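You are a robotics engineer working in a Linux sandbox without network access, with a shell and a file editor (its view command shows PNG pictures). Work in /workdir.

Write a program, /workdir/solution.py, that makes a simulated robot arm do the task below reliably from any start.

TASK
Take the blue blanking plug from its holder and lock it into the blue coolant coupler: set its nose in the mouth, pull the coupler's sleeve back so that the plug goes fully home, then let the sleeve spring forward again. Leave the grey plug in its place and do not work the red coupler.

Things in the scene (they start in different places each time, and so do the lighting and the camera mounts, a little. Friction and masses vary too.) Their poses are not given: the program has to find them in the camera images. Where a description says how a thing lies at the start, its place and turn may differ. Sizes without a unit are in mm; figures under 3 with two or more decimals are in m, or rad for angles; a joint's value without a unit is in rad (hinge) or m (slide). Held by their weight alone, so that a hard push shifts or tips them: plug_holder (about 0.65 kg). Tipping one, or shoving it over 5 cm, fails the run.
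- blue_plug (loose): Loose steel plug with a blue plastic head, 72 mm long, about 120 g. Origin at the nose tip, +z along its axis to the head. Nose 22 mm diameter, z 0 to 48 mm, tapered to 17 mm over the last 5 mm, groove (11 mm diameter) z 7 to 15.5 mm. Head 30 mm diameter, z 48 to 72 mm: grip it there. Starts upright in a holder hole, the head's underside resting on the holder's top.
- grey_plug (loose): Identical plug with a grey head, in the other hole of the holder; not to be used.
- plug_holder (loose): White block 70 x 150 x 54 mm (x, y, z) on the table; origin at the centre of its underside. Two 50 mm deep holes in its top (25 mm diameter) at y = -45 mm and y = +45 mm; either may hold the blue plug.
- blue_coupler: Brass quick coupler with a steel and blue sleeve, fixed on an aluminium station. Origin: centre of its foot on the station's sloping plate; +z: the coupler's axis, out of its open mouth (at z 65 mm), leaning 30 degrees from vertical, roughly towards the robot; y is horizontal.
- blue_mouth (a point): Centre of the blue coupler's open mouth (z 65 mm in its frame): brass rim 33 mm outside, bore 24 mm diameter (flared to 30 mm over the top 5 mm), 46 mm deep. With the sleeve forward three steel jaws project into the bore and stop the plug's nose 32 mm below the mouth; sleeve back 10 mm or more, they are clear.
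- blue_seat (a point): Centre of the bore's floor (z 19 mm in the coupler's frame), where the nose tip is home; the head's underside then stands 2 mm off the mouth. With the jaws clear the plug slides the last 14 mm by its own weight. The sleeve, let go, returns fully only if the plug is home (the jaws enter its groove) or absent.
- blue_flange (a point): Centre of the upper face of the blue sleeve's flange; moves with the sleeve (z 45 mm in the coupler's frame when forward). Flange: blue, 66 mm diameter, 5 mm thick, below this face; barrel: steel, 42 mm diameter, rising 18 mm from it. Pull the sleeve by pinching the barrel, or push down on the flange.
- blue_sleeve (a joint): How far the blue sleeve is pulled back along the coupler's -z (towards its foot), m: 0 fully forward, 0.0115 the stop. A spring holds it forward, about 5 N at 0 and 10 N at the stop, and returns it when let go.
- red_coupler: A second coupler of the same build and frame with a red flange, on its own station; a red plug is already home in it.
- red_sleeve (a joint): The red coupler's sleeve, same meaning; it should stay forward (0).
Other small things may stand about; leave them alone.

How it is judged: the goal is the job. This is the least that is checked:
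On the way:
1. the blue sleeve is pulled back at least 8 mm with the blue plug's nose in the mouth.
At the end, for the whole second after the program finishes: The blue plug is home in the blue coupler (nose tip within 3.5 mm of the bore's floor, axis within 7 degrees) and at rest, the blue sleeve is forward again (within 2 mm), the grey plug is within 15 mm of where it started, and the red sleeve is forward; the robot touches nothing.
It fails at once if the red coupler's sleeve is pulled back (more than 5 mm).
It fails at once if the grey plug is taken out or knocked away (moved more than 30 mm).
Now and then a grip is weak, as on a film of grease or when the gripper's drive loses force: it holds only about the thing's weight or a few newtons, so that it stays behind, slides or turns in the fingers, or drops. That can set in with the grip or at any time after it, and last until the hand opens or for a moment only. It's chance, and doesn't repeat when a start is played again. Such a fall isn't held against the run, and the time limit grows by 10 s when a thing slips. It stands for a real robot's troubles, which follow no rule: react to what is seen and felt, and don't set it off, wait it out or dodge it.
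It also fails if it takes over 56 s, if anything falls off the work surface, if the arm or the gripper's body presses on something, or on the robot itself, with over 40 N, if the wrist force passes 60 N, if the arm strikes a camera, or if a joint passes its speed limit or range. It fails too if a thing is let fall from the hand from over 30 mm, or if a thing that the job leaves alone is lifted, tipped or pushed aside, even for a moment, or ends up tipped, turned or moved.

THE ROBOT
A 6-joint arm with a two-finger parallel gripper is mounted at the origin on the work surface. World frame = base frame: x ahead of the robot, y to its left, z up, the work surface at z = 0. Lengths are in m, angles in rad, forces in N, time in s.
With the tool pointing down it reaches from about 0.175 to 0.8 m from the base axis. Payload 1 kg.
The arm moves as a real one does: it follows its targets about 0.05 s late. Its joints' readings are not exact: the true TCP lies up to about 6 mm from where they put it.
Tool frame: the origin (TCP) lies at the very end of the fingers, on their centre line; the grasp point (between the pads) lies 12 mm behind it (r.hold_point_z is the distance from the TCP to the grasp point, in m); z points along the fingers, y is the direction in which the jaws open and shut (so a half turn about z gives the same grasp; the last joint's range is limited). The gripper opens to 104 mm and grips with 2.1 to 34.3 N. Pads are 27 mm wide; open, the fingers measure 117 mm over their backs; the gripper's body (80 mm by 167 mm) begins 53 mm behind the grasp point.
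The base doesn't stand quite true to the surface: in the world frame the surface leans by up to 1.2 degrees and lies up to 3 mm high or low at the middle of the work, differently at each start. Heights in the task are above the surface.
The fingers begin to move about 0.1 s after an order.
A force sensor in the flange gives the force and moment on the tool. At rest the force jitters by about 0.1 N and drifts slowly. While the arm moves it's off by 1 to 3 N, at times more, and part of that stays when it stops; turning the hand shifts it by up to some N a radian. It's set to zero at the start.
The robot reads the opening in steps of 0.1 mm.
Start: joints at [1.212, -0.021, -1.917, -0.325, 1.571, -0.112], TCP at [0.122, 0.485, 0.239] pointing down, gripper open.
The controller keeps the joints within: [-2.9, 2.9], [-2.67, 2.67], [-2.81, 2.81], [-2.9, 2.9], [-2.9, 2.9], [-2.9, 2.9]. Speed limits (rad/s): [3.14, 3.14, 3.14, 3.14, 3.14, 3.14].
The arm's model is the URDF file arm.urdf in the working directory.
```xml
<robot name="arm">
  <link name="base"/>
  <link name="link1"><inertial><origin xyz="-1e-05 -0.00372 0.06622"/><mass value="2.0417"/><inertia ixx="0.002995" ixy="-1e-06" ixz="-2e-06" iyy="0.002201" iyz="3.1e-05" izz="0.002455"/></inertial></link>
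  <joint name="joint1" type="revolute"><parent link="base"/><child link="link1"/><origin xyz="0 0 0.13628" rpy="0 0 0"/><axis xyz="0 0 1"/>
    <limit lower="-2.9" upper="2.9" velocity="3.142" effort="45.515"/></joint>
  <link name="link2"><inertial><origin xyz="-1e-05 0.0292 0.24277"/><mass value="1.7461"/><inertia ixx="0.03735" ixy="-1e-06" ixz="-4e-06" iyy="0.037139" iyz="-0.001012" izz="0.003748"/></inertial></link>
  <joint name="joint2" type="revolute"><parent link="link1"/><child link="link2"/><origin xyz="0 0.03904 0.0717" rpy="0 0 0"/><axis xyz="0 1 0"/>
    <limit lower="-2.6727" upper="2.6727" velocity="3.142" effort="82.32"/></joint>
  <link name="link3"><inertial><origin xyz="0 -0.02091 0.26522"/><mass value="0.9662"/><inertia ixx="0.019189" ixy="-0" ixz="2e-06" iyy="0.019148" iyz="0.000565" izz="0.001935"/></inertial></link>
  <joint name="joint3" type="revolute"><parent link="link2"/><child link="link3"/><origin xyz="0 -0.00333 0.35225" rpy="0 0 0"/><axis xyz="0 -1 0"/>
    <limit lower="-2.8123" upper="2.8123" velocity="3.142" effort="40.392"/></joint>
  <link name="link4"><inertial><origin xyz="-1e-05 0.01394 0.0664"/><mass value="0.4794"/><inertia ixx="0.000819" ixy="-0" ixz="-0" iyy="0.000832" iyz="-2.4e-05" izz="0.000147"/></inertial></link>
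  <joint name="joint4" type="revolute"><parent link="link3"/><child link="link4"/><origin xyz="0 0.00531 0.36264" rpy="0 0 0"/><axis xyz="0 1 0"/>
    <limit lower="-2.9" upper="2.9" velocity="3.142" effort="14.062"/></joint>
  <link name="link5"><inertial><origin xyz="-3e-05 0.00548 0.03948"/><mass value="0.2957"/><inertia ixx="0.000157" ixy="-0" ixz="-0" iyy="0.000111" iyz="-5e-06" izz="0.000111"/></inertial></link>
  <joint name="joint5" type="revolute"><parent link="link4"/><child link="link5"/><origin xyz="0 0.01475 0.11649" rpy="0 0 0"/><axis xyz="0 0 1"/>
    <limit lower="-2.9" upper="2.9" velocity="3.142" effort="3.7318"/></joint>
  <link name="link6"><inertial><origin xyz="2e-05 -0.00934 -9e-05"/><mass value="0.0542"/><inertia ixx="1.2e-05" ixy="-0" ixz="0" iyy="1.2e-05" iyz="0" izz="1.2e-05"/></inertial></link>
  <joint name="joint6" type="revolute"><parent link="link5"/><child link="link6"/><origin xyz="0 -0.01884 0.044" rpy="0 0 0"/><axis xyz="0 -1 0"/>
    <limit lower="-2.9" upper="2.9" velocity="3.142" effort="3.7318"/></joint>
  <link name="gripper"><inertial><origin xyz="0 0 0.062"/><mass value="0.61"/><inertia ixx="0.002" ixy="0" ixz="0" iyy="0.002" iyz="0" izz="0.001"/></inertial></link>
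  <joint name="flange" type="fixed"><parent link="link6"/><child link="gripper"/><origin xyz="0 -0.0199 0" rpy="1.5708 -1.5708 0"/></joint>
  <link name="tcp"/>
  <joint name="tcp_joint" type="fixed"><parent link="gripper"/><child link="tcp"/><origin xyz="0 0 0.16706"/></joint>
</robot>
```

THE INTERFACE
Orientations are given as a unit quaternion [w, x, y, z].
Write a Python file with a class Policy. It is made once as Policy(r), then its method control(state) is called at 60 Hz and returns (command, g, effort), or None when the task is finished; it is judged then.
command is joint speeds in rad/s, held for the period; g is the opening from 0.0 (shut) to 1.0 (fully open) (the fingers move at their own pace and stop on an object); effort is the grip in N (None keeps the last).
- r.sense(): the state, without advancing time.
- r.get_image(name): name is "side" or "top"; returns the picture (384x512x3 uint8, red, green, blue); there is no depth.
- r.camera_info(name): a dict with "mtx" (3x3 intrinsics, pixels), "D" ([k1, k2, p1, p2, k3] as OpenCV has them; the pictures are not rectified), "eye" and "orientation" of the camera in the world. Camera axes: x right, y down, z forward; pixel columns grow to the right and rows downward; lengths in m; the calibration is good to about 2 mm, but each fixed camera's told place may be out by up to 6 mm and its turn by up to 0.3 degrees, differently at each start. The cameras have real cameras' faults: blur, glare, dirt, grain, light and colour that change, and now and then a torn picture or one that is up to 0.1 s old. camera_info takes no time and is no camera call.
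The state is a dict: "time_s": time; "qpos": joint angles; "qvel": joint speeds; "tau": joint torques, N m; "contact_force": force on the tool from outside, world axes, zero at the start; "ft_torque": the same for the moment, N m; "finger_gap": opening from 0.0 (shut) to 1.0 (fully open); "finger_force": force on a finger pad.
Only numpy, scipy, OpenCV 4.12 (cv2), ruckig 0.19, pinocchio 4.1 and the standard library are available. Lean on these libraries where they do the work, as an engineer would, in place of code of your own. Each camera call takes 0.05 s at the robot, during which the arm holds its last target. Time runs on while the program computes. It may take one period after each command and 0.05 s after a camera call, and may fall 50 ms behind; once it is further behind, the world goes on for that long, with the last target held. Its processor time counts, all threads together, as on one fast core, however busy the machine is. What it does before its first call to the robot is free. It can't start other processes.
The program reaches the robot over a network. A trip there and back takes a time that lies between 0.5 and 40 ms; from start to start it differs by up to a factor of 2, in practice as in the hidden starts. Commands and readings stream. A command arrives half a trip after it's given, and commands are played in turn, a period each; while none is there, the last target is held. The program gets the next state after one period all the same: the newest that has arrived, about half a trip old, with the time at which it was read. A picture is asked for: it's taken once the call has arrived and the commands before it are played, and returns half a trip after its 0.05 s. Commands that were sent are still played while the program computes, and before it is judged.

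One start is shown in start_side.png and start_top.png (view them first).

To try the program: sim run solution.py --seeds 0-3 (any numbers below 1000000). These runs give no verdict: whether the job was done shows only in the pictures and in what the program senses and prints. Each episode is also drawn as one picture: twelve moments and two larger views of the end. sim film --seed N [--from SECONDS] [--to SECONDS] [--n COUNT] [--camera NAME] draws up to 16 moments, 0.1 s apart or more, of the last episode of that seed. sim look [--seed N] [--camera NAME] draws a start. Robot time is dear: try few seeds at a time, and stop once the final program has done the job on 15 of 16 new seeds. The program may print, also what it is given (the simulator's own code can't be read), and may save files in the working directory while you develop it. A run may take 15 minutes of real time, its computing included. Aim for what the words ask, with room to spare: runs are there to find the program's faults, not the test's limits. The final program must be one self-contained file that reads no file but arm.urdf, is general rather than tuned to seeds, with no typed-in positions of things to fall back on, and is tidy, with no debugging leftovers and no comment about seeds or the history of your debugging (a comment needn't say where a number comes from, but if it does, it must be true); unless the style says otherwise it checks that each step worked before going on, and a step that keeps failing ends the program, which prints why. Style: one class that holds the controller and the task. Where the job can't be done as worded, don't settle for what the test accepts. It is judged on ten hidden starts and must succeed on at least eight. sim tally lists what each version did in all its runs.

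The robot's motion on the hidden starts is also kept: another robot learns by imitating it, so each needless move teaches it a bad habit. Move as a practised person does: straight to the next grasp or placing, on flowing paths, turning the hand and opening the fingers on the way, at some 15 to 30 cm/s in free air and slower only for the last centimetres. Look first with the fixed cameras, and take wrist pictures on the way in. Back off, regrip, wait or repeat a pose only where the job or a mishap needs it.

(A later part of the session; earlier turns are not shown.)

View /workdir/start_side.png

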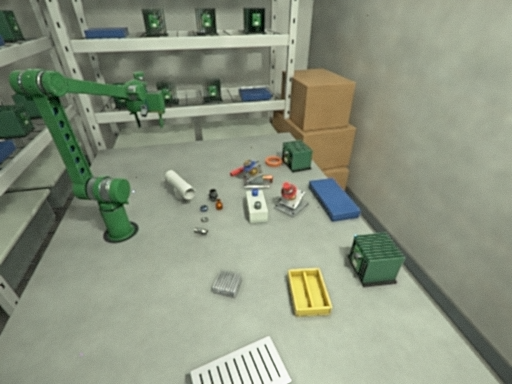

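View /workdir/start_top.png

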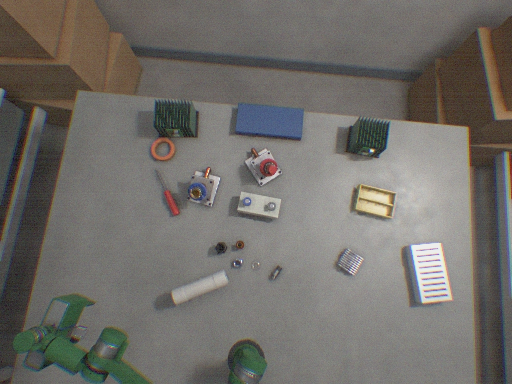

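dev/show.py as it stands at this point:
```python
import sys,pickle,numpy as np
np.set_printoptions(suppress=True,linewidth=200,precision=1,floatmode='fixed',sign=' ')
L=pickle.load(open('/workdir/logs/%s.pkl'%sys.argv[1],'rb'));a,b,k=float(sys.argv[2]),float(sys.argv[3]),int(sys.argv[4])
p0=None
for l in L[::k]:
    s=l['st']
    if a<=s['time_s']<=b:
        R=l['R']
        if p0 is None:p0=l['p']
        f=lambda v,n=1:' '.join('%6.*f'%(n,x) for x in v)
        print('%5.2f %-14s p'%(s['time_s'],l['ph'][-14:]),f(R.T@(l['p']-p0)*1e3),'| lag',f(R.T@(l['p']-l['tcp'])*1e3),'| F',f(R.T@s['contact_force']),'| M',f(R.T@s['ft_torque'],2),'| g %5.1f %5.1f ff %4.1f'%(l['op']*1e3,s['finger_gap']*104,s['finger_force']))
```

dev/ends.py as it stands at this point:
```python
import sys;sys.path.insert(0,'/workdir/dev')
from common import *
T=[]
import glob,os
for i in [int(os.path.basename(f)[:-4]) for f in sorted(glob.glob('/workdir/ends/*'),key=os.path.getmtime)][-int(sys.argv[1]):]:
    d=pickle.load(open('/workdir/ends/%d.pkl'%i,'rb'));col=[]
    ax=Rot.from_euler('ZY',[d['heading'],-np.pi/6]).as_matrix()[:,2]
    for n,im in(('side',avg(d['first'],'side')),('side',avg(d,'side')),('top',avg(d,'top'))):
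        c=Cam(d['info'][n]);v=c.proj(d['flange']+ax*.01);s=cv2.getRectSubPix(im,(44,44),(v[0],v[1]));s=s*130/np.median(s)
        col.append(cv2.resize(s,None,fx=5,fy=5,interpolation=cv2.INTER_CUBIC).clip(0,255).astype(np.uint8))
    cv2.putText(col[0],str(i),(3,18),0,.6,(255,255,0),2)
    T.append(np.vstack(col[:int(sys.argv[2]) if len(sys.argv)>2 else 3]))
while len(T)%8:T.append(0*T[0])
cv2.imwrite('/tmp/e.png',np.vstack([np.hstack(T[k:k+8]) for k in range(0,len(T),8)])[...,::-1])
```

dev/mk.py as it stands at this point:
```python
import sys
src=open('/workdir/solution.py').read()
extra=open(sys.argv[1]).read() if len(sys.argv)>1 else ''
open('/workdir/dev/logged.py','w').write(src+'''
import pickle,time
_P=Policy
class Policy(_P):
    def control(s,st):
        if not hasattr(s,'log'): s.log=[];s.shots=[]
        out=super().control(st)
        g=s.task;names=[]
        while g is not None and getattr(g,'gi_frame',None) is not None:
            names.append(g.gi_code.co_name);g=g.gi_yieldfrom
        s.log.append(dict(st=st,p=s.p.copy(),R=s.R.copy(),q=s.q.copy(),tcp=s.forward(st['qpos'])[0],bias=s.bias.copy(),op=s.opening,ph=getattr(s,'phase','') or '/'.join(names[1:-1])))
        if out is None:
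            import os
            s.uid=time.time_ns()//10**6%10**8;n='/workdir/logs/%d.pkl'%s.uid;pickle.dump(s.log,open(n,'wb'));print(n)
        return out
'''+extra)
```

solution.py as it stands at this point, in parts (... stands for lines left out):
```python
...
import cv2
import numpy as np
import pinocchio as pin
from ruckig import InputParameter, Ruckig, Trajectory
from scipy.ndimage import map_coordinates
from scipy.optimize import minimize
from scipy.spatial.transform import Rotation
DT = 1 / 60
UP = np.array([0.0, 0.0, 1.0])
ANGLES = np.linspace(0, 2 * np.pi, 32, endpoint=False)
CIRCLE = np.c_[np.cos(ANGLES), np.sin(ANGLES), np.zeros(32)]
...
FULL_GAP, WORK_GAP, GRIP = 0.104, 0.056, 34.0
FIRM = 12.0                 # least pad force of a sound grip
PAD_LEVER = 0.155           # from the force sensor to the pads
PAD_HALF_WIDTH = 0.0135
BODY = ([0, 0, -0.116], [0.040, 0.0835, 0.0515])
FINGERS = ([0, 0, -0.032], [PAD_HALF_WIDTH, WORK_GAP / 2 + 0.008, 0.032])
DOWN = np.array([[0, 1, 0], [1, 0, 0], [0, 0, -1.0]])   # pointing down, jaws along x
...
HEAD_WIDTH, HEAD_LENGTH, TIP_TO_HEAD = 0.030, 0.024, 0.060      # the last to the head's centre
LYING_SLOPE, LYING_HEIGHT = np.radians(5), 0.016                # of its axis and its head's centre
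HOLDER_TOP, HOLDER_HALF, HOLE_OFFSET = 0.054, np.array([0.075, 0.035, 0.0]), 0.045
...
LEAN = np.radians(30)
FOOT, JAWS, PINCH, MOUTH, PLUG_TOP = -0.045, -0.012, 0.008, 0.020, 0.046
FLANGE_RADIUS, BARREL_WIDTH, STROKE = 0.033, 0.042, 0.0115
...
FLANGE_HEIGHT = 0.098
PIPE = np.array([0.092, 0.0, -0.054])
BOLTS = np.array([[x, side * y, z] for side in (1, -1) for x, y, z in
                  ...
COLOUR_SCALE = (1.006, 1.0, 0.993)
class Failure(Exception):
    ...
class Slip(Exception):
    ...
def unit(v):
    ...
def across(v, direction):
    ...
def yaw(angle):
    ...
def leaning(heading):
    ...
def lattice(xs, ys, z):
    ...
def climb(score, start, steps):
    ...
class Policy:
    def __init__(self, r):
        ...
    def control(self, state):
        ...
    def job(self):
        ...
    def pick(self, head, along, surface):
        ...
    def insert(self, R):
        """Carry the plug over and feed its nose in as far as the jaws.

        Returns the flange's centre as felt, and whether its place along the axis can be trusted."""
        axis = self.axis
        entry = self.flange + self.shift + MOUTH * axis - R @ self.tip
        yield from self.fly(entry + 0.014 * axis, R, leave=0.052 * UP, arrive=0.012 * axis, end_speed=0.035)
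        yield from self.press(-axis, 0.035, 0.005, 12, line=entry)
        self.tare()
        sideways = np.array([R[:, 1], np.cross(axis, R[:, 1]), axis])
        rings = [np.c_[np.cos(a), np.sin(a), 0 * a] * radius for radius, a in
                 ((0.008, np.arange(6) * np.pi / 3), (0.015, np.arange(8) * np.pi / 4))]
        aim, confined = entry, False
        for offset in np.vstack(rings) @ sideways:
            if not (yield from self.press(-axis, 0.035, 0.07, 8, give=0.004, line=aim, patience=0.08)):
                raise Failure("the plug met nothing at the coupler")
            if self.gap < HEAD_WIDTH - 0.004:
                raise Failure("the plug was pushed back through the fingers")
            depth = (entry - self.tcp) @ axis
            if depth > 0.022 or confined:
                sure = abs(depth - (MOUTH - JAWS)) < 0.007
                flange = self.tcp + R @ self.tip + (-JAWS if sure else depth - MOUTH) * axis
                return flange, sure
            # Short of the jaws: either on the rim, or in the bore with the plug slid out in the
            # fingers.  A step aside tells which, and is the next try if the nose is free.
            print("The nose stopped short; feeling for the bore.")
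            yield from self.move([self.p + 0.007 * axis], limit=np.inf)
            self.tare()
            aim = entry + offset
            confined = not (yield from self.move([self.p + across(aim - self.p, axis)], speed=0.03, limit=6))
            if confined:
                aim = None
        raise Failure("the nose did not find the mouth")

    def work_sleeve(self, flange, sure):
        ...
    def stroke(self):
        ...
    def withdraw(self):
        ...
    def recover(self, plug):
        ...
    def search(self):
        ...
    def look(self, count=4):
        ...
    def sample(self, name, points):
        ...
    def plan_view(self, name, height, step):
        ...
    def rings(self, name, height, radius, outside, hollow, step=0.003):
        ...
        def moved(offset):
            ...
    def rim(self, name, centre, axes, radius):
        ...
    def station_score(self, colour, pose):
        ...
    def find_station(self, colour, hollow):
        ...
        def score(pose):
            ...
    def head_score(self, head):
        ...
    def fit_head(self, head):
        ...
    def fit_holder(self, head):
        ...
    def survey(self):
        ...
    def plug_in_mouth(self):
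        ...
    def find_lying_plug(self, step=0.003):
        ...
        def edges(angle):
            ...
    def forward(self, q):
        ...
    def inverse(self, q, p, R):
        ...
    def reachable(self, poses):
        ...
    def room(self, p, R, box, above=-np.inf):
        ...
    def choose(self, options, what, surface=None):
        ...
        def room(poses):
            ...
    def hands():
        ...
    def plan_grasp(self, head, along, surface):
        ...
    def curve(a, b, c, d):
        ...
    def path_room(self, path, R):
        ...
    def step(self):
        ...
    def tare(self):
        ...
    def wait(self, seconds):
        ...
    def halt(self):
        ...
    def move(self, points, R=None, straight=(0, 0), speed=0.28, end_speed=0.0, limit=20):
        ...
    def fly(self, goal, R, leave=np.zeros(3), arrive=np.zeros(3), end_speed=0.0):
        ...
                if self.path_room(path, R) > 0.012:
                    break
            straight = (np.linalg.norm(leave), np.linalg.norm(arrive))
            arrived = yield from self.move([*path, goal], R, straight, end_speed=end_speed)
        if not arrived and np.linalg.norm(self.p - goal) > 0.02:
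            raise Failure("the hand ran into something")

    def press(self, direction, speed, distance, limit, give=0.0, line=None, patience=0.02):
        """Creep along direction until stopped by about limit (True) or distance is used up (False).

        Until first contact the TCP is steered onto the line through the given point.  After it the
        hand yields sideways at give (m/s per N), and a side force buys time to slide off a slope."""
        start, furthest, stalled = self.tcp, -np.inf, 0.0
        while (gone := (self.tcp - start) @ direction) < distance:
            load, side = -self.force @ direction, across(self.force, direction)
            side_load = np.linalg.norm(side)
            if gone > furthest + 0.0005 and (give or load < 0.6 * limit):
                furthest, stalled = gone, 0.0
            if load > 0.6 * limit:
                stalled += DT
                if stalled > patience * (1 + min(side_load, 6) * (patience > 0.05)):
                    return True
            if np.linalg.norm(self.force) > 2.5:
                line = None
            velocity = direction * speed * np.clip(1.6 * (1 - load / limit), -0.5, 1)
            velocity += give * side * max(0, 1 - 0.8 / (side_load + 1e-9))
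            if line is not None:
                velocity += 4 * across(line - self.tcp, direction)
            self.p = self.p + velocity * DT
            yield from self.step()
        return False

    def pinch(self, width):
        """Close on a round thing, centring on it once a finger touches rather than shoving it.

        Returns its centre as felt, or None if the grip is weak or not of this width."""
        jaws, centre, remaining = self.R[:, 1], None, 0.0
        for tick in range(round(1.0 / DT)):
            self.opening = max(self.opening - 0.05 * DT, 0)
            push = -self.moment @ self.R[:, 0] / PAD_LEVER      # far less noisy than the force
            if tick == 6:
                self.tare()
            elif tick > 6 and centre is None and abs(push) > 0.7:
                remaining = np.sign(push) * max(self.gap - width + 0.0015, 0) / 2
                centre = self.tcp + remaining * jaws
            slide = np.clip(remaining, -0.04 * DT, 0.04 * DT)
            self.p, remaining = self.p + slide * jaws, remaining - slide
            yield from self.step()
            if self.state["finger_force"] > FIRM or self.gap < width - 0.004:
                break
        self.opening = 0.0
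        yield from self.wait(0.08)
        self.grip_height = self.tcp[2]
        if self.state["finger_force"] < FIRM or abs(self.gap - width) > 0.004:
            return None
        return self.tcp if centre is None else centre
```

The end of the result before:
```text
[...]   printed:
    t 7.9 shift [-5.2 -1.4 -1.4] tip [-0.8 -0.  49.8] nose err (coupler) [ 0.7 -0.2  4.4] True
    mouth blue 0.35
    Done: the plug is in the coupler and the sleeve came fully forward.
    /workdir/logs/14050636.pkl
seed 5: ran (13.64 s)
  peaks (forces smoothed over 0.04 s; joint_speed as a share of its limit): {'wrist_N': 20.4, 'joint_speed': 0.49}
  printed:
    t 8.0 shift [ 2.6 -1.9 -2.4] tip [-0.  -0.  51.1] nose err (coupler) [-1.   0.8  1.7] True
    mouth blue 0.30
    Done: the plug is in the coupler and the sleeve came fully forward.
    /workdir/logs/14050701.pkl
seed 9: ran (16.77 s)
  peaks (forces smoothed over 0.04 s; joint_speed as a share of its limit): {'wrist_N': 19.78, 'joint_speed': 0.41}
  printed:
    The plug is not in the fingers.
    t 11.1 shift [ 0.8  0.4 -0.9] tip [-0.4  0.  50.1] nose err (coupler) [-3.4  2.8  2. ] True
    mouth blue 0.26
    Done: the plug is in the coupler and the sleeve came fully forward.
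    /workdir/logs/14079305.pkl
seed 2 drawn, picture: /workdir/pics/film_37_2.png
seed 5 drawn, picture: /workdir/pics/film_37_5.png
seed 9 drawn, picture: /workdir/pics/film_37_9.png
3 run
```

```bash
cd /workdir; python dev/show.py 14079305 4.2 11.3 4; python dev/ends.py 3
```

View /workdir/pics/film_37_9.png

View /tmp/e.png

```text
 4.23 pick/move      p    0.0    0.0    0.0 | lag    1.4   -1.5    1.6 | F    1.7   -0.8   -5.0 | M   0.43   0.01   0.02 | g  50.0  56.0 ff  2.5
 4.30 pick/move      p    0.0   -0.0   -1.6 | lag    1.9   -0.8   -0.0 | F    3.0   -0.9   -5.4 | M   0.41   0.27   0.09 | g  50.0  51.7 ff  2.5
 4.37 pick/move      p    0.0   -0.0   -2.5 | lag    1.9   -0.0   -0.8 | F    2.2    1.4   -0.6 | M  -0.08   0.04   0.03 | g  50.0  50.4 ff  0.3
 4.43 pick/pinch     p    0.0   -0.0   -2.6 | lag    1.9    0.7   -0.9 | F    2.2    0.5    0.1 | M   0.01  -0.01   0.02 | g  49.2  50.2 ff  0.0
 4.50 pick/pinch     p    0.0   -0.0   -2.6 | lag    1.7    0.6   -0.9 | F    1.9    0.4    0.1 | M   0.00   0.00   0.01 | g  45.8  50.0 ff  0.0
 4.57 pick/pinch     p    0.0   -0.0   -2.6 | lag    1.7    0.6   -0.7 | F    1.7    0.5    0.0 | M   0.01  -0.01   0.01 | g  42.5  49.3 ff  0.0
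 4.63 pick/pinch     p    0.0   -0.0   -2.6 | lag    1.7    0.5   -0.4 | F    1.5    0.5    0.2 | M   0.01  -0.01   0.01 | g  39.2  46.7 ff  0.0
 4.70 pick/pinch     p    0.0   -0.0   -2.6 | lag    1.8    0.5   -0.2 | F    1.3    0.5    0.2 | M   0.01  -0.01   0.01 | g  35.8  43.6 ff  0.0
 4.77 pick/pinch     p    0.0   -0.0   -2.6 | lag    1.8    0.4    0.0 | F    1.1    0.3    0.1 | M   0.02  -0.01   0.01 | g  32.5  40.3 ff  0.0
 4.83 pick/pinch     p    0.0   -0.0   -2.6 | lag    1.8    0.4    0.2 | F    1.4    0.4    0.2 | M   0.01  -0.01   0.01 | g  29.2  36.9 ff  0.0
 4.90 pick/pinch     p    0.0   -0.0   -2.6 | lag    1.9    0.4    0.3 | F    2.0    0.5   -0.3 | M   0.10   0.03   0.02 | g  25.8  33.6 ff  0.4
 4.97 pick/pinch     p    0.0   -0.0   -2.6 | lag    2.4    0.9    0.3 | F    1.1    0.0    0.3 | M   0.04  -0.02   0.02 | g  22.5  30.4 ff  0.0
 5.03 ick/pinch/wait p    0.0   -0.0   -2.6 | lag    2.2    0.8    0.3 | F    1.5    0.3    0.4 | M   0.03  -0.01   0.00 | g   0.0  29.4 ff 34.0
 5.10 nsert/fly/move p    0.0   -0.0   -2.7 | lag    2.3    0.8    0.2 | F    1.7    0.6    0.8 | M   0.01  -0.00   0.02 | g   0.0  29.4 ff 34.0
 5.17 nsert/fly/move p    0.0   -0.0   -3.9 | lag    2.1    0.9   -1.0 | F    1.5    0.4    1.4 | M  -0.01  -0.02   0.03 | g   0.0  29.4 ff 34.0
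 5.23 nsert/fly/move p    0.0   -0.0   -7.6 | lag    1.7    1.3   -3.9 | F    1.3    0.8    2.5 | M   0.01  -0.02  -0.00 | g   0.0  29.4 ff 34.0
 5.30 nsert/fly/move p    0.0   -0.0  -14.4 | lag    1.2    1.3   -7.2 | F    0.9    0.9    3.7 | M   0.01  -0.01   0.01 | g   0.0  29.4 ff 34.0
 5.37 nsert/fly/move p    0.0   -0.0  -24.2 | lag    1.2    1.1   -9.8 | F    1.2    1.1    2.8 | M  -0.00  -0.01   0.02 | g   0.0  29.4 ff 34.0
 5.43 nsert/fly/move p    0.0   -0.0  -36.7 | lag    1.6    1.0  -12.0 | F    1.3    1.2    3.1 | M   0.01   0.01   0.01 | g   0.0  29.7 ff 14.4
 5.50 nsert/fly/move p    0.0   -0.0  -50.8 | lag    1.8    0.7  -12.9 | F    2.9   -0.9    1.8 | M   0.02  -0.00   0.02 | g   0.0  29.7 ff 12.9
 5.57 nsert/fly/move p   -0.5    0.6  -65.0 | lag    1.7    0.4  -12.5 | F    1.0    0.3    0.2 | M   0.01  -0.01   0.01 | g   0.0  16.4 ff  0.0
 5.63 recover/halt   p   -1.2    1.3  -72.1 | lag    1.6   -1.2   -4.4 | F    1.4    0.6   -0.5 | M  -0.01   0.02   0.00 | g   0.0   4.0 ff  0.0
 5.70 recover/wait   p   -1.2    1.3  -72.1 | lag    2.3   -2.3    3.7 | F    0.6    0.3   -0.6 | M  -0.02  -0.01   0.01 | g  56.0   1.0 ff  0.0
 5.77 recover/wait   p   -1.2    1.3  -72.1 | lag    1.8   -1.5    3.2 | F    1.6    0.6    0.6 | M   0.04   0.03   0.02 | g  56.0   0.4 ff  0.0
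 5.83 recover/wait   p   -1.2    1.3  -72.1 | lag    2.3   -1.2    3.2 | F    1.6    0.6    0.8 | M   0.01  -0.00   0.02 | g  56.0  10.2 ff  0.0
 5.90 recover/wait   p   -1.2    1.3  -72.1 | lag    3.1   -0.5    3.0 | F    1.6    0.6    0.6 | M   0.03  -0.01   0.01 | g  56.0  27.0 ff  0.0
 5.97 pick/fly/move  p   -1.2    1.3  -71.9 | lag    2.7   -0.5    2.8 | F    2.0    0.6    0.5 | M  -0.00  -0.01   0.02 | g  56.0  45.3 ff  0.0
 6.03 pick/fly/move  p   -1.2    1.2  -70.2 | lag    2.3   -0.5    3.7 | F    1.6    1.0   -0.0 | M   0.04  -0.02   0.02 | g  56.0  53.4 ff  0.0
 6.10 pick/fly/move  p   -1.2    1.1  -65.8 | lag    2.3   -0.6    6.1 | F    1.4    0.8   -0.3 | M   0.03  -0.01   0.02 | g  56.0  55.3 ff  0.0
 6.17 pick/fly/move  p   -1.2    0.8  -59.0 | lag    2.2   -0.7    8.2 | F    1.0    1.0   -0.3 | M   0.01   0.01   0.01 | g  56.0  55.9 ff  0.0
 6.23 pick/fly/move  p   -1.3    0.4  -51.2 | lag    2.1   -0.4    8.6 | F    1.4    0.8   -0.9 | M   0.02   0.01   0.01 | g  56.0  56.0 ff  0.0
 6.30 pick/fly/move  p   -1.3    0.0  -43.2 | lag    1.9   -0.1    8.1 | F    1.5    0.4   -0.4 | M   0.03  -0.01   0.01 | g  56.0  56.0 ff  0.0
 6.37 pick/fly/move  p   -1.4   -0.3  -35.3 | lag    2.0    0.1    7.8 | F    1.4    0.9    0.0 | M   0.02  -0.00   0.02 | g  56.0  56.0 ff  0.0
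 6.43 pick/fly/move  p   -1.4   -0.5  -27.5 | lag    2.1    0.2    7.6 | F    1.7    0.8    0.1 | M   0.02  -0.01   0.01 | g  56.0  56.0 ff  0.0
 6.50 pick/fly/move  p   -1.5   -0.7  -20.8 | lag    2.1    0.3    6.5 | F    2.0    2.4   -0.6 | M   0.02  -0.02   0.01 | g  56.0  56.0 ff  0.0
 6.57 pick/fly/move  p   -1.5   -0.7  -16.6 | lag    2.0    0.5    4.1 | F    2.6    1.0    0.4 | M   0.02  -0.00   0.02 | g  56.0  56.0 ff  0.0
 6.63 pick/fly/move  p   -1.6   -0.8  -14.1 | lag    2.0    0.5    2.4 | F    2.4    0.9    0.3 | M   0.03  -0.00   0.00 | g  56.0  56.0 ff  0.0
 6.70 pick/press     p   -1.2   -0.7  -12.1 | lag    2.6    0.4    2.3 | F    1.2    0.8    0.2 | M   0.01  -0.02   0.02 | g  56.0  56.0 ff  0.0
 6.77 pick/press     p   -0.6   -0.7  -10.1 | lag    3.0    0.2    2.7 | F    1.2    0.4   -0.2 | M   0.01  -0.02  -0.00 | g  56.0  56.0 ff  0.0
 6.83 pick/press     p   -0.2   -0.7   -8.1 | lag    2.8    0.0    2.8 | F    1.5    0.5   -0.2 | M   0.01  -0.01   0.01 | g  56.0  56.0 ff  0.0
 6.90 pick/press     p    0.1   -0.7   -6.1 | lag    2.6   -0.0    2.8 | F    1.3    0.7   -0.3 | M   0.01  -0.01   0.01 | g  56.0  56.0 ff  0.0
 6.97 pick/press     p    0.3   -0.7   -4.1 | lag    2.4   -0.0    2.8 | F    1.4    0.4   -0.4 | M   0.03  -0.01  -0.00 | g  56.0  56.0 ff  0.0
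 7.03 pick/press     p    0.4   -0.7   -2.1 | lag    2.2   -0.0    2.8 | F    1.3    0.1    0.1 | M   0.01  -0.01   0.01 | g  56.0  56.0 ff  0.0
 7.10 pick/press     p    0.4   -0.8   -0.1 | lag    2.1   -0.0    2.7 | F    1.0    0.6    0.2 | M   0.02  -0.00   0.02 | g  56.0  56.0 ff  0.0
 7.17 pick/move      p    0.4   -0.8    0.9 | lag    2.4   -0.4    2.5 | F    3.6   -2.2   -6.5 | M   0.69   0.49   0.11 | g  50.0  56.0 ff  3.2
 7.23 pick/move      p    0.4   -0.8    0.4 | lag    2.5   -0.7    2.0 | F    2.0   -1.7   -5.7 | M   0.59   0.11   0.03 | g  50.0  56.0 ff  2.9
 7.30 pick/move      p    0.4   -0.8   -1.1 | lag    2.8   -0.3    0.5 | F    2.6   -2.4   -6.0 | M   0.73   0.22   0.05 | g  50.0  53.5 ff  3.1
 7.37 pick/move      p    0.4   -0.8   -2.4 | lag    2.9    0.4   -0.7 | F   -0.3   -0.6   -1.1 | M   0.18  -0.13   0.01 | g  50.0  50.9 ff  0.7
 7.43 pick/move      p    0.4   -0.8   -2.6 | lag    2.1    0.7   -1.0 | F    1.3    0.5   -0.0 | M   0.01  -0.02  -0.00 | g  50.0  50.2 ff  0.1
 7.50 pick/pinch     p    0.4   -0.8   -2.6 | lag    1.4    0.4   -0.9 | F    1.1    0.1    0.5 | M   0.01  -0.02   0.01 | g  46.7  50.0 ff  0.0
 7.57 pick/pinch     p    0.4   -0.8   -2.6 | lag    1.3    0.3   -0.8 | F    1.5    0.5    0.2 | M   0.00  -0.01   0.02 | g  43.3  49.7 ff  0.0
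 7.63 pick/pinch     p    0.4   -0.8   -2.6 | lag    1.5    0.4   -0.5 | F    1.6    0.3    0.4 | M   0.02  -0.01   0.01 | g  40.0  47.5 ff  0.0
 7.70 pick/pinch     p    0.4   -0.8   -2.6 | lag    1.5    0.3   -0.2 | F    1.3    0.5    0.3 | M   0.01  -0.00   0.01 | g  36.7  44.5 ff  0.0
 7.77 pick/pinch     p    0.4   -0.8   -2.6 | lag    1.6    0.3    0.0 | F    1.5    0.7    0.3 | M   0.01  -0.01   0.00 | g  33.3  41.1 ff  0.0
 7.83 pick/pinch     p    0.4   -0.8   -2.6 | lag    1.6    0.3    0.2 | F    1.5    0.8    0.6 | M  -0.00  -0.00   0.03 | g  30.0  37.8 ff  0.0
 7.90 pick/pinch     p    0.4   -0.8   -2.6 | lag    1.7    0.3    0.3 | F    1.5    0.6    0.5 | M   0.01  -0.00   0.02 | g  26.7  34.4 ff  0.0
 7.97 pick/pinch     p    0.4    1.2   -2.6 | lag    1.6    2.2    0.3 | F    1.3    0.5    0.6 | M  -0.01   0.02   0.01 | g  23.3  31.2 ff  0.1
 8.03 ick/pinch/wait p    0.4    1.4   -2.6 | lag    1.9    1.5    0.8 | F    0.9    0.4    2.3 | M   0.00  -0.00   0.01 | g   0.0  29.4 ff 33.9
 8.10 nsert/fly/move p    0.4    1.4   -2.6 | lag    1.5    0.5    1.1 | F    1.2    0.1    2.1 | M  -0.02   0.01   0.00 | g   0.0  29.4 ff 33.9
 8.17 nsert/fly/move p    0.4    1.4   -3.4 | lag    1.5    0.5    0.3 | F    1.4   -0.2    2.0 | M   0.01  -0.00   0.01 | g   0.0  29.4 ff 33.9
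 8.23 nsert/fly/move p    0.4    1.4   -6.4 | lag    1.5    0.6   -2.6 | F    1.0    0.6    2.6 | M  -0.01  -0.01   0.01 | g   0.0  29.4 ff 33.9
 8.30 nsert/fly/move p    0.4    1.4  -12.4 | lag    1.0    1.1   -6.9 | F    1.2    0.4    2.9 | M   0.01   0.01   0.01 | g   0.0  29.4 ff 33.9
 8.37 nsert/fly/move p    0.4    1.4  -21.4 | lag    1.0    1.1   -9.8 | F    1.2    0.3    3.2 | M   0.01  -0.00   0.02 | g   0.0  29.4 ff 33.9
 8.43 nsert/fly/move p    0.4    1.4  -33.4 | lag    1.3    0.8  -12.1 | F    1.2    0.0    3.6 | M   0.00  -0.01   0.02 | g   0.0  29.4 ff 33.9
 8.50 nsert/fly/move p    0.4    1.4  -47.2 | lag    1.4    0.6  -13.6 | F    2.4   -0.1    1.7 | M  -0.00  -0.00   0.02 | g   0.0  29.4 ff 33.9
 8.57 nsert/fly/move p    0.2    1.7  -61.5 | lag    1.4    0.4  -13.7 | F    1.3    0.1    2.1 | M   0.00   0.00   0.02 | g   0.0  29.4 ff 33.9
 8.63 nsert/fly/move p   -1.9    4.1  -75.6 | lag    0.1    0.4  -13.0 | F    2.5    0.6    2.9 | M   0.00  -0.00   0.02 | g   0.0  29.4 ff 33.9
 8.70 nsert/fly/move p   -6.3    9.5  -89.0 | lag   -2.6   -0.5  -11.5 | F    2.7    0.3    2.0 | M   0.02   0.00   0.02 | g   0.0  29.4 ff 34.0
 8.77 nsert/fly/move p  -13.3   18.2 -100.9 | lag   -5.4   -0.9  -10.0 | F    3.2    0.1    1.0 | M   0.07   0.03   0.00 | g   0.0  29.4 ff 33.9
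 8.83 nsert/fly/move p  -22.7   29.7 -110.4 | lag   -6.5    0.7   -8.7 | F    1.3   -0.7    1.3 | M   0.17   0.03   0.03 | g   0.0  29.4 ff 33.9
 8.90 nsert/fly/move p  -34.4   43.4 -116.6 | lag   -8.4    1.7   -7.0 | F    2.2    2.1    2.2 | M   0.19   0.08   0.02 | g   0.0  29.4 ff 33.9
 8.97 nsert/fly/move p  -47.8   57.8 -118.8 | lag  -10.0    2.5   -4.5 | F    2.9   -1.3    2.0 | M   0.24   0.07   0.03 | g   0.0  29.4 ff 34.0
 9.03 nsert/fly/move p  -62.4   71.5 -116.3 | lag  -11.1    2.4    0.2 | F    2.6   -2.8    1.7 | M   0.30   0.10   0.02 | g   0.0  29.4 ff 34.0
 9.10 nsert/fly/move p  -75.6   82.1 -107.9 | lag  -10.2    1.5    6.5 | F    2.4   -1.9   -0.8 | M   0.33   0.10   0.03 | g   0.0  29.4 ff 34.0
 9.17 nsert/fly/move p  -82.7   87.2  -95.9 | lag   -3.4    1.3   11.5 | F    1.8   -0.1   -0.8 | M   0.35  -0.02   0.03 | g   0.0  29.4 ff 34.0
 9.23 nsert/fly/move p  -83.9   88.1  -86.4 | lag    1.5    0.2   10.8 | F    1.3    0.6   -0.0 | M   0.35   0.04   0.02 | g   0.0  29.4 ff 34.0
 9.30 nsert/fly/move p  -83.9   88.1  -80.4 | lag    2.6    1.1    7.3 | F    1.6   -1.0    1.0 | M   0.46   0.03   0.02 | g   0.0  29.4 ff 34.0
 9.37 nsert/fly/move p  -83.9   88.1  -76.9 | lag    2.4    1.1    4.7 | F    2.0   -0.2    0.9 | M   0.42   0.09   0.02 | g   0.0  29.4 ff 34.0
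 9.43 t/insert/press p  -83.8   88.1  -74.4 | lag    2.5    0.6    3.8 | F    1.6   -1.1   -0.2 | M   0.41   0.06   0.02 | g   0.0  29.4 ff 34.0
 9.50 t/insert/press p  -83.2   88.2  -72.1 | lag    3.0    0.1    3.9 | F    1.2   -1.1   -0.3 | M   0.41   0.07   0.02 | g   0.0  29.4 ff 34.0
 9.57 t/insert/press p  -82.7   88.1  -69.8 | lag    2.8   -0.3    3.9 | F    1.2   -0.6   -0.4 | M   0.42   0.09   0.02 | g   0.0  29.4 ff 34.0
 9.63 t/insert/press p  -82.4   88.0  -67.4 | lag    2.5   -0.3    3.7 | F    1.9   -0.5   -0.4 | M   0.42   0.08   0.03 | g   0.0  29.4 ff 34.0
 9.70 t/insert/press p  -82.2   88.0  -65.1 | lag    2.2   -0.3    3.5 | F    1.6   -0.3   -0.2 | M   0.42   0.08   0.01 | g   0.0  29.4 ff 34.0
 9.77 t/insert/press p  -82.1   88.0  -62.8 | lag    2.1   -0.1    3.4 | F    1.8   -0.4   -0.6 | M   0.42   0.07   0.02 | g   0.0  29.4 ff 34.0
 9.83 t/insert/press p  -82.1   88.0  -60.4 | lag    2.1   -0.1    3.3 | F    1.4   -0.4   -0.6 | M   0.41   0.07   0.02 | g   0.0  29.4 ff 34.0
 9.90 t/insert/press p  -82.0   88.0  -58.1 | lag    2.0   -0.0    3.3 | F    1.2    0.2   -0.5 | M   0.42   0.07  -0.00 | g   0.0  29.4 ff 34.0
 9.97 t/insert/press p  -82.0   88.0  -55.8 | lag    1.6   -0.0    3.1 | F    3.6   -1.7   -1.6 | M   0.67   0.49   0.02 | g   0.0  29.4 ff 34.0
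10.03 t/insert/press p  -81.6   87.8  -53.4 | lag    0.4   -0.5    2.6 | F    3.4   -2.0   -1.8 | M   0.77   0.57   0.03 | g   0.0  29.4 ff 34.0
10.10 t/insert/press p  -81.1   87.2  -51.2 | lag   -0.3   -0.3    1.8 | F    3.6   -3.9   -3.1 | M   1.14   0.55   0.02 | g   0.0  29.4 ff 34.0
10.17 t/insert/press p  -80.7   86.8  -48.9 | lag    0.1   -0.1    2.0 | F    3.4   -2.0   -1.3 | M   0.79   0.44   0.01 | g   0.0  29.4 ff 34.0
10.23 t/insert/press p  -80.4   86.7  -46.5 | lag    0.3   -0.2    2.2 | F    3.5   -1.9   -0.6 | M   0.79   0.40   0.03 | g   0.0  29.4 ff 34.0
10.30 t/insert/press p  -80.1   86.5  -44.2 | lag    0.7   -0.3    2.4 | F    2.9   -1.8   -0.2 | M   0.77   0.46   0.02 | g   0.0  29.4 ff 34.0
10.37 t/insert/press p  -79.8   86.3  -41.9 | lag    1.0   -0.4    2.6 | F    3.4   -1.6   -0.1 | M   0.75   0.47   0.01 | g   0.0  29.4 ff 34.0
10.43 t/insert/press p  -79.4   86.1  -39.5 | lag    1.4   -0.5    2.9 | F    4.3   -2.8   -3.4 | M   0.90   0.65   0.02 | g   0.0  29.4 ff 34.0
10.50 t/insert/press p  -78.9   85.9  -37.2 | lag    1.6   -0.6    3.0 | F    3.9   -1.9   -0.4 | M   0.65   0.50   0.02 | g   0.0  29.4 ff 34.0
10.57 t/insert/press p  -78.5   85.7  -34.9 | lag    1.9   -0.6    3.1 | F    3.9   -1.3   -0.7 | M   0.63   0.44   0.02 | g   0.0  29.4 ff 34.0
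10.63 t/insert/press p  -78.2   85.6  -32.5 | lag    2.2   -0.5    3.3 | F    3.0   -1.5   -0.0 | M   0.60   0.40   0.02 | g   0.0  29.4 ff 34.0
10.70 t/insert/press p  -78.0   85.5  -30.2 | lag    2.3   -0.6    3.4 | F    3.1   -1.4   -0.1 | M   0.57   0.36   0.01 | g   0.0  29.4 ff 34.0
10.77 t/insert/press p  -77.9   85.5  -27.9 | lag    2.5   -0.5    3.5 | F    2.4   -1.1   -1.0 | M   0.55   0.31   0.01 | g   0.0  29.4 ff 34.0
10.83 t/insert/press p  -76.6   84.4  -28.5 | lag    4.2   -1.8    2.4 | F    8.7   -6.6  -15.3 | M   1.81   1.44   0.04 | g   0.0  29.4 ff 34.1
10.90 t/insert/press p  -75.6   83.7  -28.8 | lag    4.9   -2.1    2.3 | F    3.3   -0.3   -3.4 | M   0.48   0.52   0.01 | g   0.0  29.4 ff 34.0
10.97 t/insert/press p  -75.4   83.7  -26.7 | lag    4.7   -2.1    4.3 | F    2.8   -1.3   -5.1 | M   0.76   0.32   0.03 | g   0.0  29.4 ff 34.0
11.03 t/insert/press p  -74.7   83.2  -27.4 | lag    5.8   -2.7    3.5 | F    6.0   -3.7  -11.1 | M   1.14   0.91   0.01 | g   0.0  29.4 ff 34.0
11.10 rk_sleeve/wait p  -74.1   83.0  -27.6 | lag    6.2   -2.6    3.5 | F    3.0    0.0   -5.8 | M   0.40   0.32   0.02 | g  56.0  29.4 ff 34.0
11.17 rk_sleeve/wait p  -74.1   83.0  -27.6 | lag    5.9   -2.6    3.5 | F    2.3    0.2   -6.4 | M   0.28   0.20   0.01 | g  56.0  29.4 ff 34.0
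11.23 rk_sleeve/wait p  -74.1   83.0  -27.6 | lag    6.2   -1.3    2.9 | F    0.6    0.8   -0.3 | M   0.24  -0.01   0.01 | g  56.0  32.7 ff  0.0
11.30 rk_sleeve/move p  -74.2   83.0  -27.3 | lag    4.9   -0.1    2.3 | F    1.3    0.6   -1.4 | M   0.26   0.06   0.01 | g  56.0  46.8 ff  0.0
```

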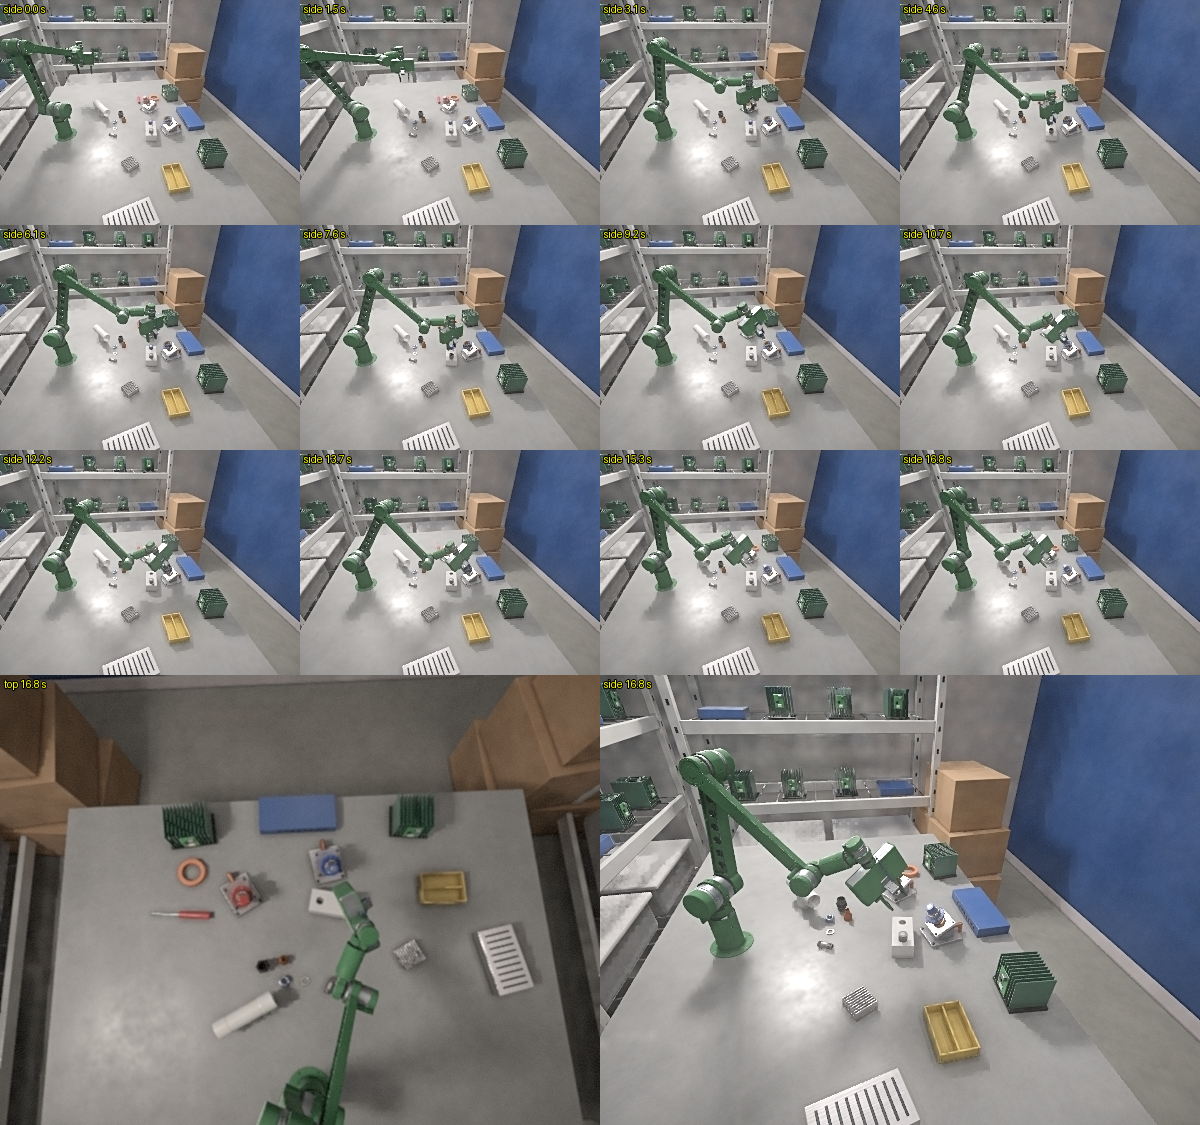

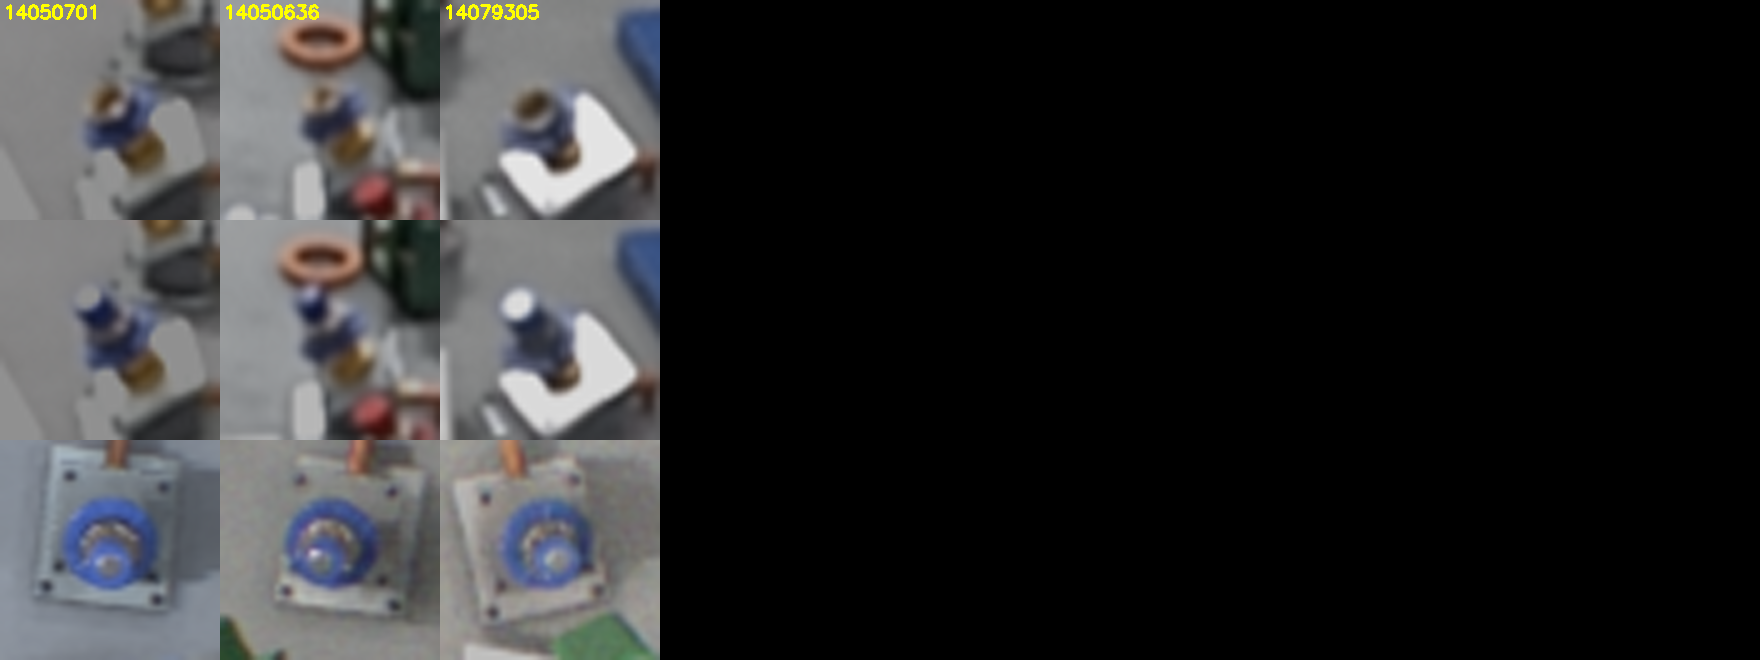

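```bash
cd /workdir; python - <<'E'
s=open('solution.py').read()
a=s.index("    def press(");b=s.index("    def pinch(")
s=s[:a]+'''    def press(self, direction, speed, distance, limit, give=0.0, line=None, patience=0.02):
        """Creep along direction until held up by about limit (True) or distance is used up (False).

        Until first contact the TCP is steered onto the line through the given point.  The hand
        yields sideways at give (m/s per N).  Held up means loaded, without headway, for patience s."""
        start, mark, stalled = self.tcp, 0.0, 0.0
        for _ in range(round((3 * abs(distance) / speed + 2) / DT)):
            gone = (self.tcp - start) @ direction
            if gone >= distance:
                return False
            load, side = -self.force @ direction, across(self.force, direction)
            if gone > mark + 0.001:
                mark, stalled = gone, 0.0
            if load > 0.6 * limit:
                stalled += DT
            if stalled > patience:
                return True
            if np.linalg.norm(self.force) > 2.5:
                line = None
            velocity = direction * speed * np.clip(1.6 * (1 - load / limit), -0.2, 1)
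            velocity += give * side * max(0, 1 - 0.8 / (np.linalg.norm(side) + 1e-9))
            if line is not None:
                velocity += 4 * across(line - self.tcp, direction)
            self.p = self.p + velocity * DT
            yield from self.step()
        raise Failure("the hand makes no headway")

'''+s[b:]
s=s.replace('''            if not (yield from self.press(-axis, 0.035, 0.07, 8, give=0.004, line=aim, patience=0.08)):
                raise Failure("the plug met nothing at the coupler")
''','''            # Give the nose time to slide down the flare; once past it, the next stop is the jaws.
            past_flare = (self.tcp - entry) @ axis + 0.018
            if not ((yield from self.press(-axis, 0.035, past_flare, 8, give=0.004, line=aim, patience=0.4))
                    or (yield from self.press(-axis, 0.035, 0.045, 8, give=0.004, patience=0.06))):
                raise Failure("the plug met nothing at the coupler")
''')
open('solution.py','w').write(s)
E
cat > dev/fault.sh <<'E'
#!/bin/bash
# usage: fault.sh name seeds
cat dev/shots.py dev/f_$1.py > /tmp/x_$1.py; python dev/mk.py /tmp/x_$1.py; cp dev/logged.py dev/run_$1.py; sim run dev/run_$1.py --seeds $2
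E
chmod +x dev/fault.sh
cat > dev/f_drop.py <<'E'
_P3=Policy
class Policy(_P3):
    n=0
    def control(s,st):
        out=super().control(st)
        if out and s.tip is not None and s.n<14:
            a=np.linalg.norm((s.tcp-s.head)[:2]);b=np.linalg.norm((s.tcp-s.flange)[:2])
            if s.n or a>0.28*(a+b):
                s.n+=1;return out[0],0.36,out[2]
        return out
E
cat > dev/f_rim.py <<'E'
_P3=Policy
class Policy(_P3):
    def insert(s,R):
        s.shift=s.shift+leaning(s.heading)@np.array([-0.006,0.010,0])
        return (yield from super().insert(R))
E
cat > dev/f_long.py <<'E'
_P3=Policy
class Policy(_P3):
    once=True
    def pinch(s,w):
        if s.once:
            s.once=False
            yield from s.move([s.p+0.013*UP])
            out=yield from super().pinch(w)
            return out
        return (yield from super().pinch(w))
    def pick(s,*a):
        R=yield from super().pick(*a)
        s.tip=s.tip-[0,0,0.013]
        return R
E
cat > dev/f_weak.py <<'E'
_P3=Policy
class Policy(_P3):
    weak=False;k=0;j=0
    def stroke(s):
        s.k+=1;s.weak=s.k==1
        ok=yield from super().stroke()
        s.weak=False
        return ok
    def insert(s,R):
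        s.j+=1;s.weak=s.j==1
        try: return (yield from super().insert(R))
        finally: s.weak=False
    def control(s,st):
        out=super().control(st)
        return (out[0],out[1],2.1) if out and s.weak else out
E
dev/fault.sh drop 0,8; dev/fault.sh rim 1; dev/fault.sh long 3; dev/fault.sh weak 6
```

```text
seed 0: stopped at 11.76 s: the arm or the gripper's body pressed on something with over 40 N (arm wrist1 on pipe_tee_fitting_near5_c4) (11.76 s)
  peaks (forces smoothed over 0.04 s; joint_speed as a share of its limit): {'wrist_N': 10.73, 'joint_speed': 0.39}
  printed:
    The plug is not in the fingers.
    mouth blue -0.22
    lying (array([0.44733921, 0.12949453, 0.016     ]), array([-0.77261462,  0.62886448,  0.08715574]), 0.0)
seed 8: ran (10.54 s)
  peaks (forces smoothed over 0.04 s; joint_speed as a share of its limit): {'wrist_N': 8.33, 'joint_speed': 0.6}
  printed:
    The plug is not in the fingers.
    mouth blue -0.28
    lying (array([0.48594695, 0.06278922, 0.016     ]), array([-0.24415591,  0.96581146,  0.08715574]), 0.0)
    Stopped: there is no clear way to reach the plug
    /workdir/logs/14152496.pkl
seed 0 drawn, picture: /workdir/pics/film_39_0.png
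seed 8 drawn, picture: /workdir/pics/film_39_8.png
2 run
seed 1: ran (22.16 s)
  peaks (forces smoothed over 0.04 s; joint_speed as a share of its limit): {'wrist_N': 20.45, 'joint_speed': 0.33}
  printed:
    The nose stopped short; feeling for the bore.
    The nose stopped short; feeling for the bore.
    The nose stopped short; feeling for the bore.
    The nose stopped short; feeling for the bore.
    The nose stopped short; feeling for the bore.
    The nose stopped short; feeling for the bore.
    t 16.4 shift [-2.5  9.7 -2.4] tip [ 2.2 -0.  51.4] nose err (coupler) [  6.5 -10.1  -0.4] True
    mouth blue 0.41
    Done: the plug is in the coupler and the sleeve came fully forward.
    /workdir/logs/14188085.pkl
seed 1 drawn, picture: /workdir/pics/film_40_1.png
1 run
seed 3: ran (15.72 s)
  peaks (forces smoothed over 0.04 s; joint_speed as a share of its limit): {'wrist_N': 21.23, 'joint_speed': 0.47}
  printed:
    The nose stopped short; feeling for the bore.
    t 8.8 shift [-0.1 -0.  -3.4] tip [ 1.1 -0.  50.7] nose err (coupler) [ 1.5 -1.8 13.3] False
    mouth blue 0.30
    Done: the plug is in the coupler and the sleeve came fully forward.
    /workdir/logs/14209973.pkl
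seed 3 drawn, picture: /workdir/pics/film_41_3.png
1 run
seed 6: ran (22.31 s)
  peaks (forces smoothed over 0.04 s; joint_speed as a share of its limit): {'wrist_N': 58.21, 'joint_speed': 0.44}
  printed:
    The grip on the plug is weak.
    The nose stopped short; feeling for the bore.
    The nose stopped short; feeling for the bore.
    The nose stopped short; feeling for the bore.
    t 14.0 shift [18.7 -1.7  2.1] tip [-1.1 -0.  50.2] nose err (coupler) [10.9  3.5 32.3] False
    The sleeve did not make its full stroke; gripping it again.
    The sleeve did not make its full stroke; gripping it again.
    The sleeve did not make its full stroke; gripping it again.
    The sleeve did not make its full stroke; gripping it again.
    Stopped: the sleeve does not go fully back and forward
    /workdir/logs/14247958.pkl
seed 6 drawn, picture: /workdir/pics/film_42_6.png
1 run
```

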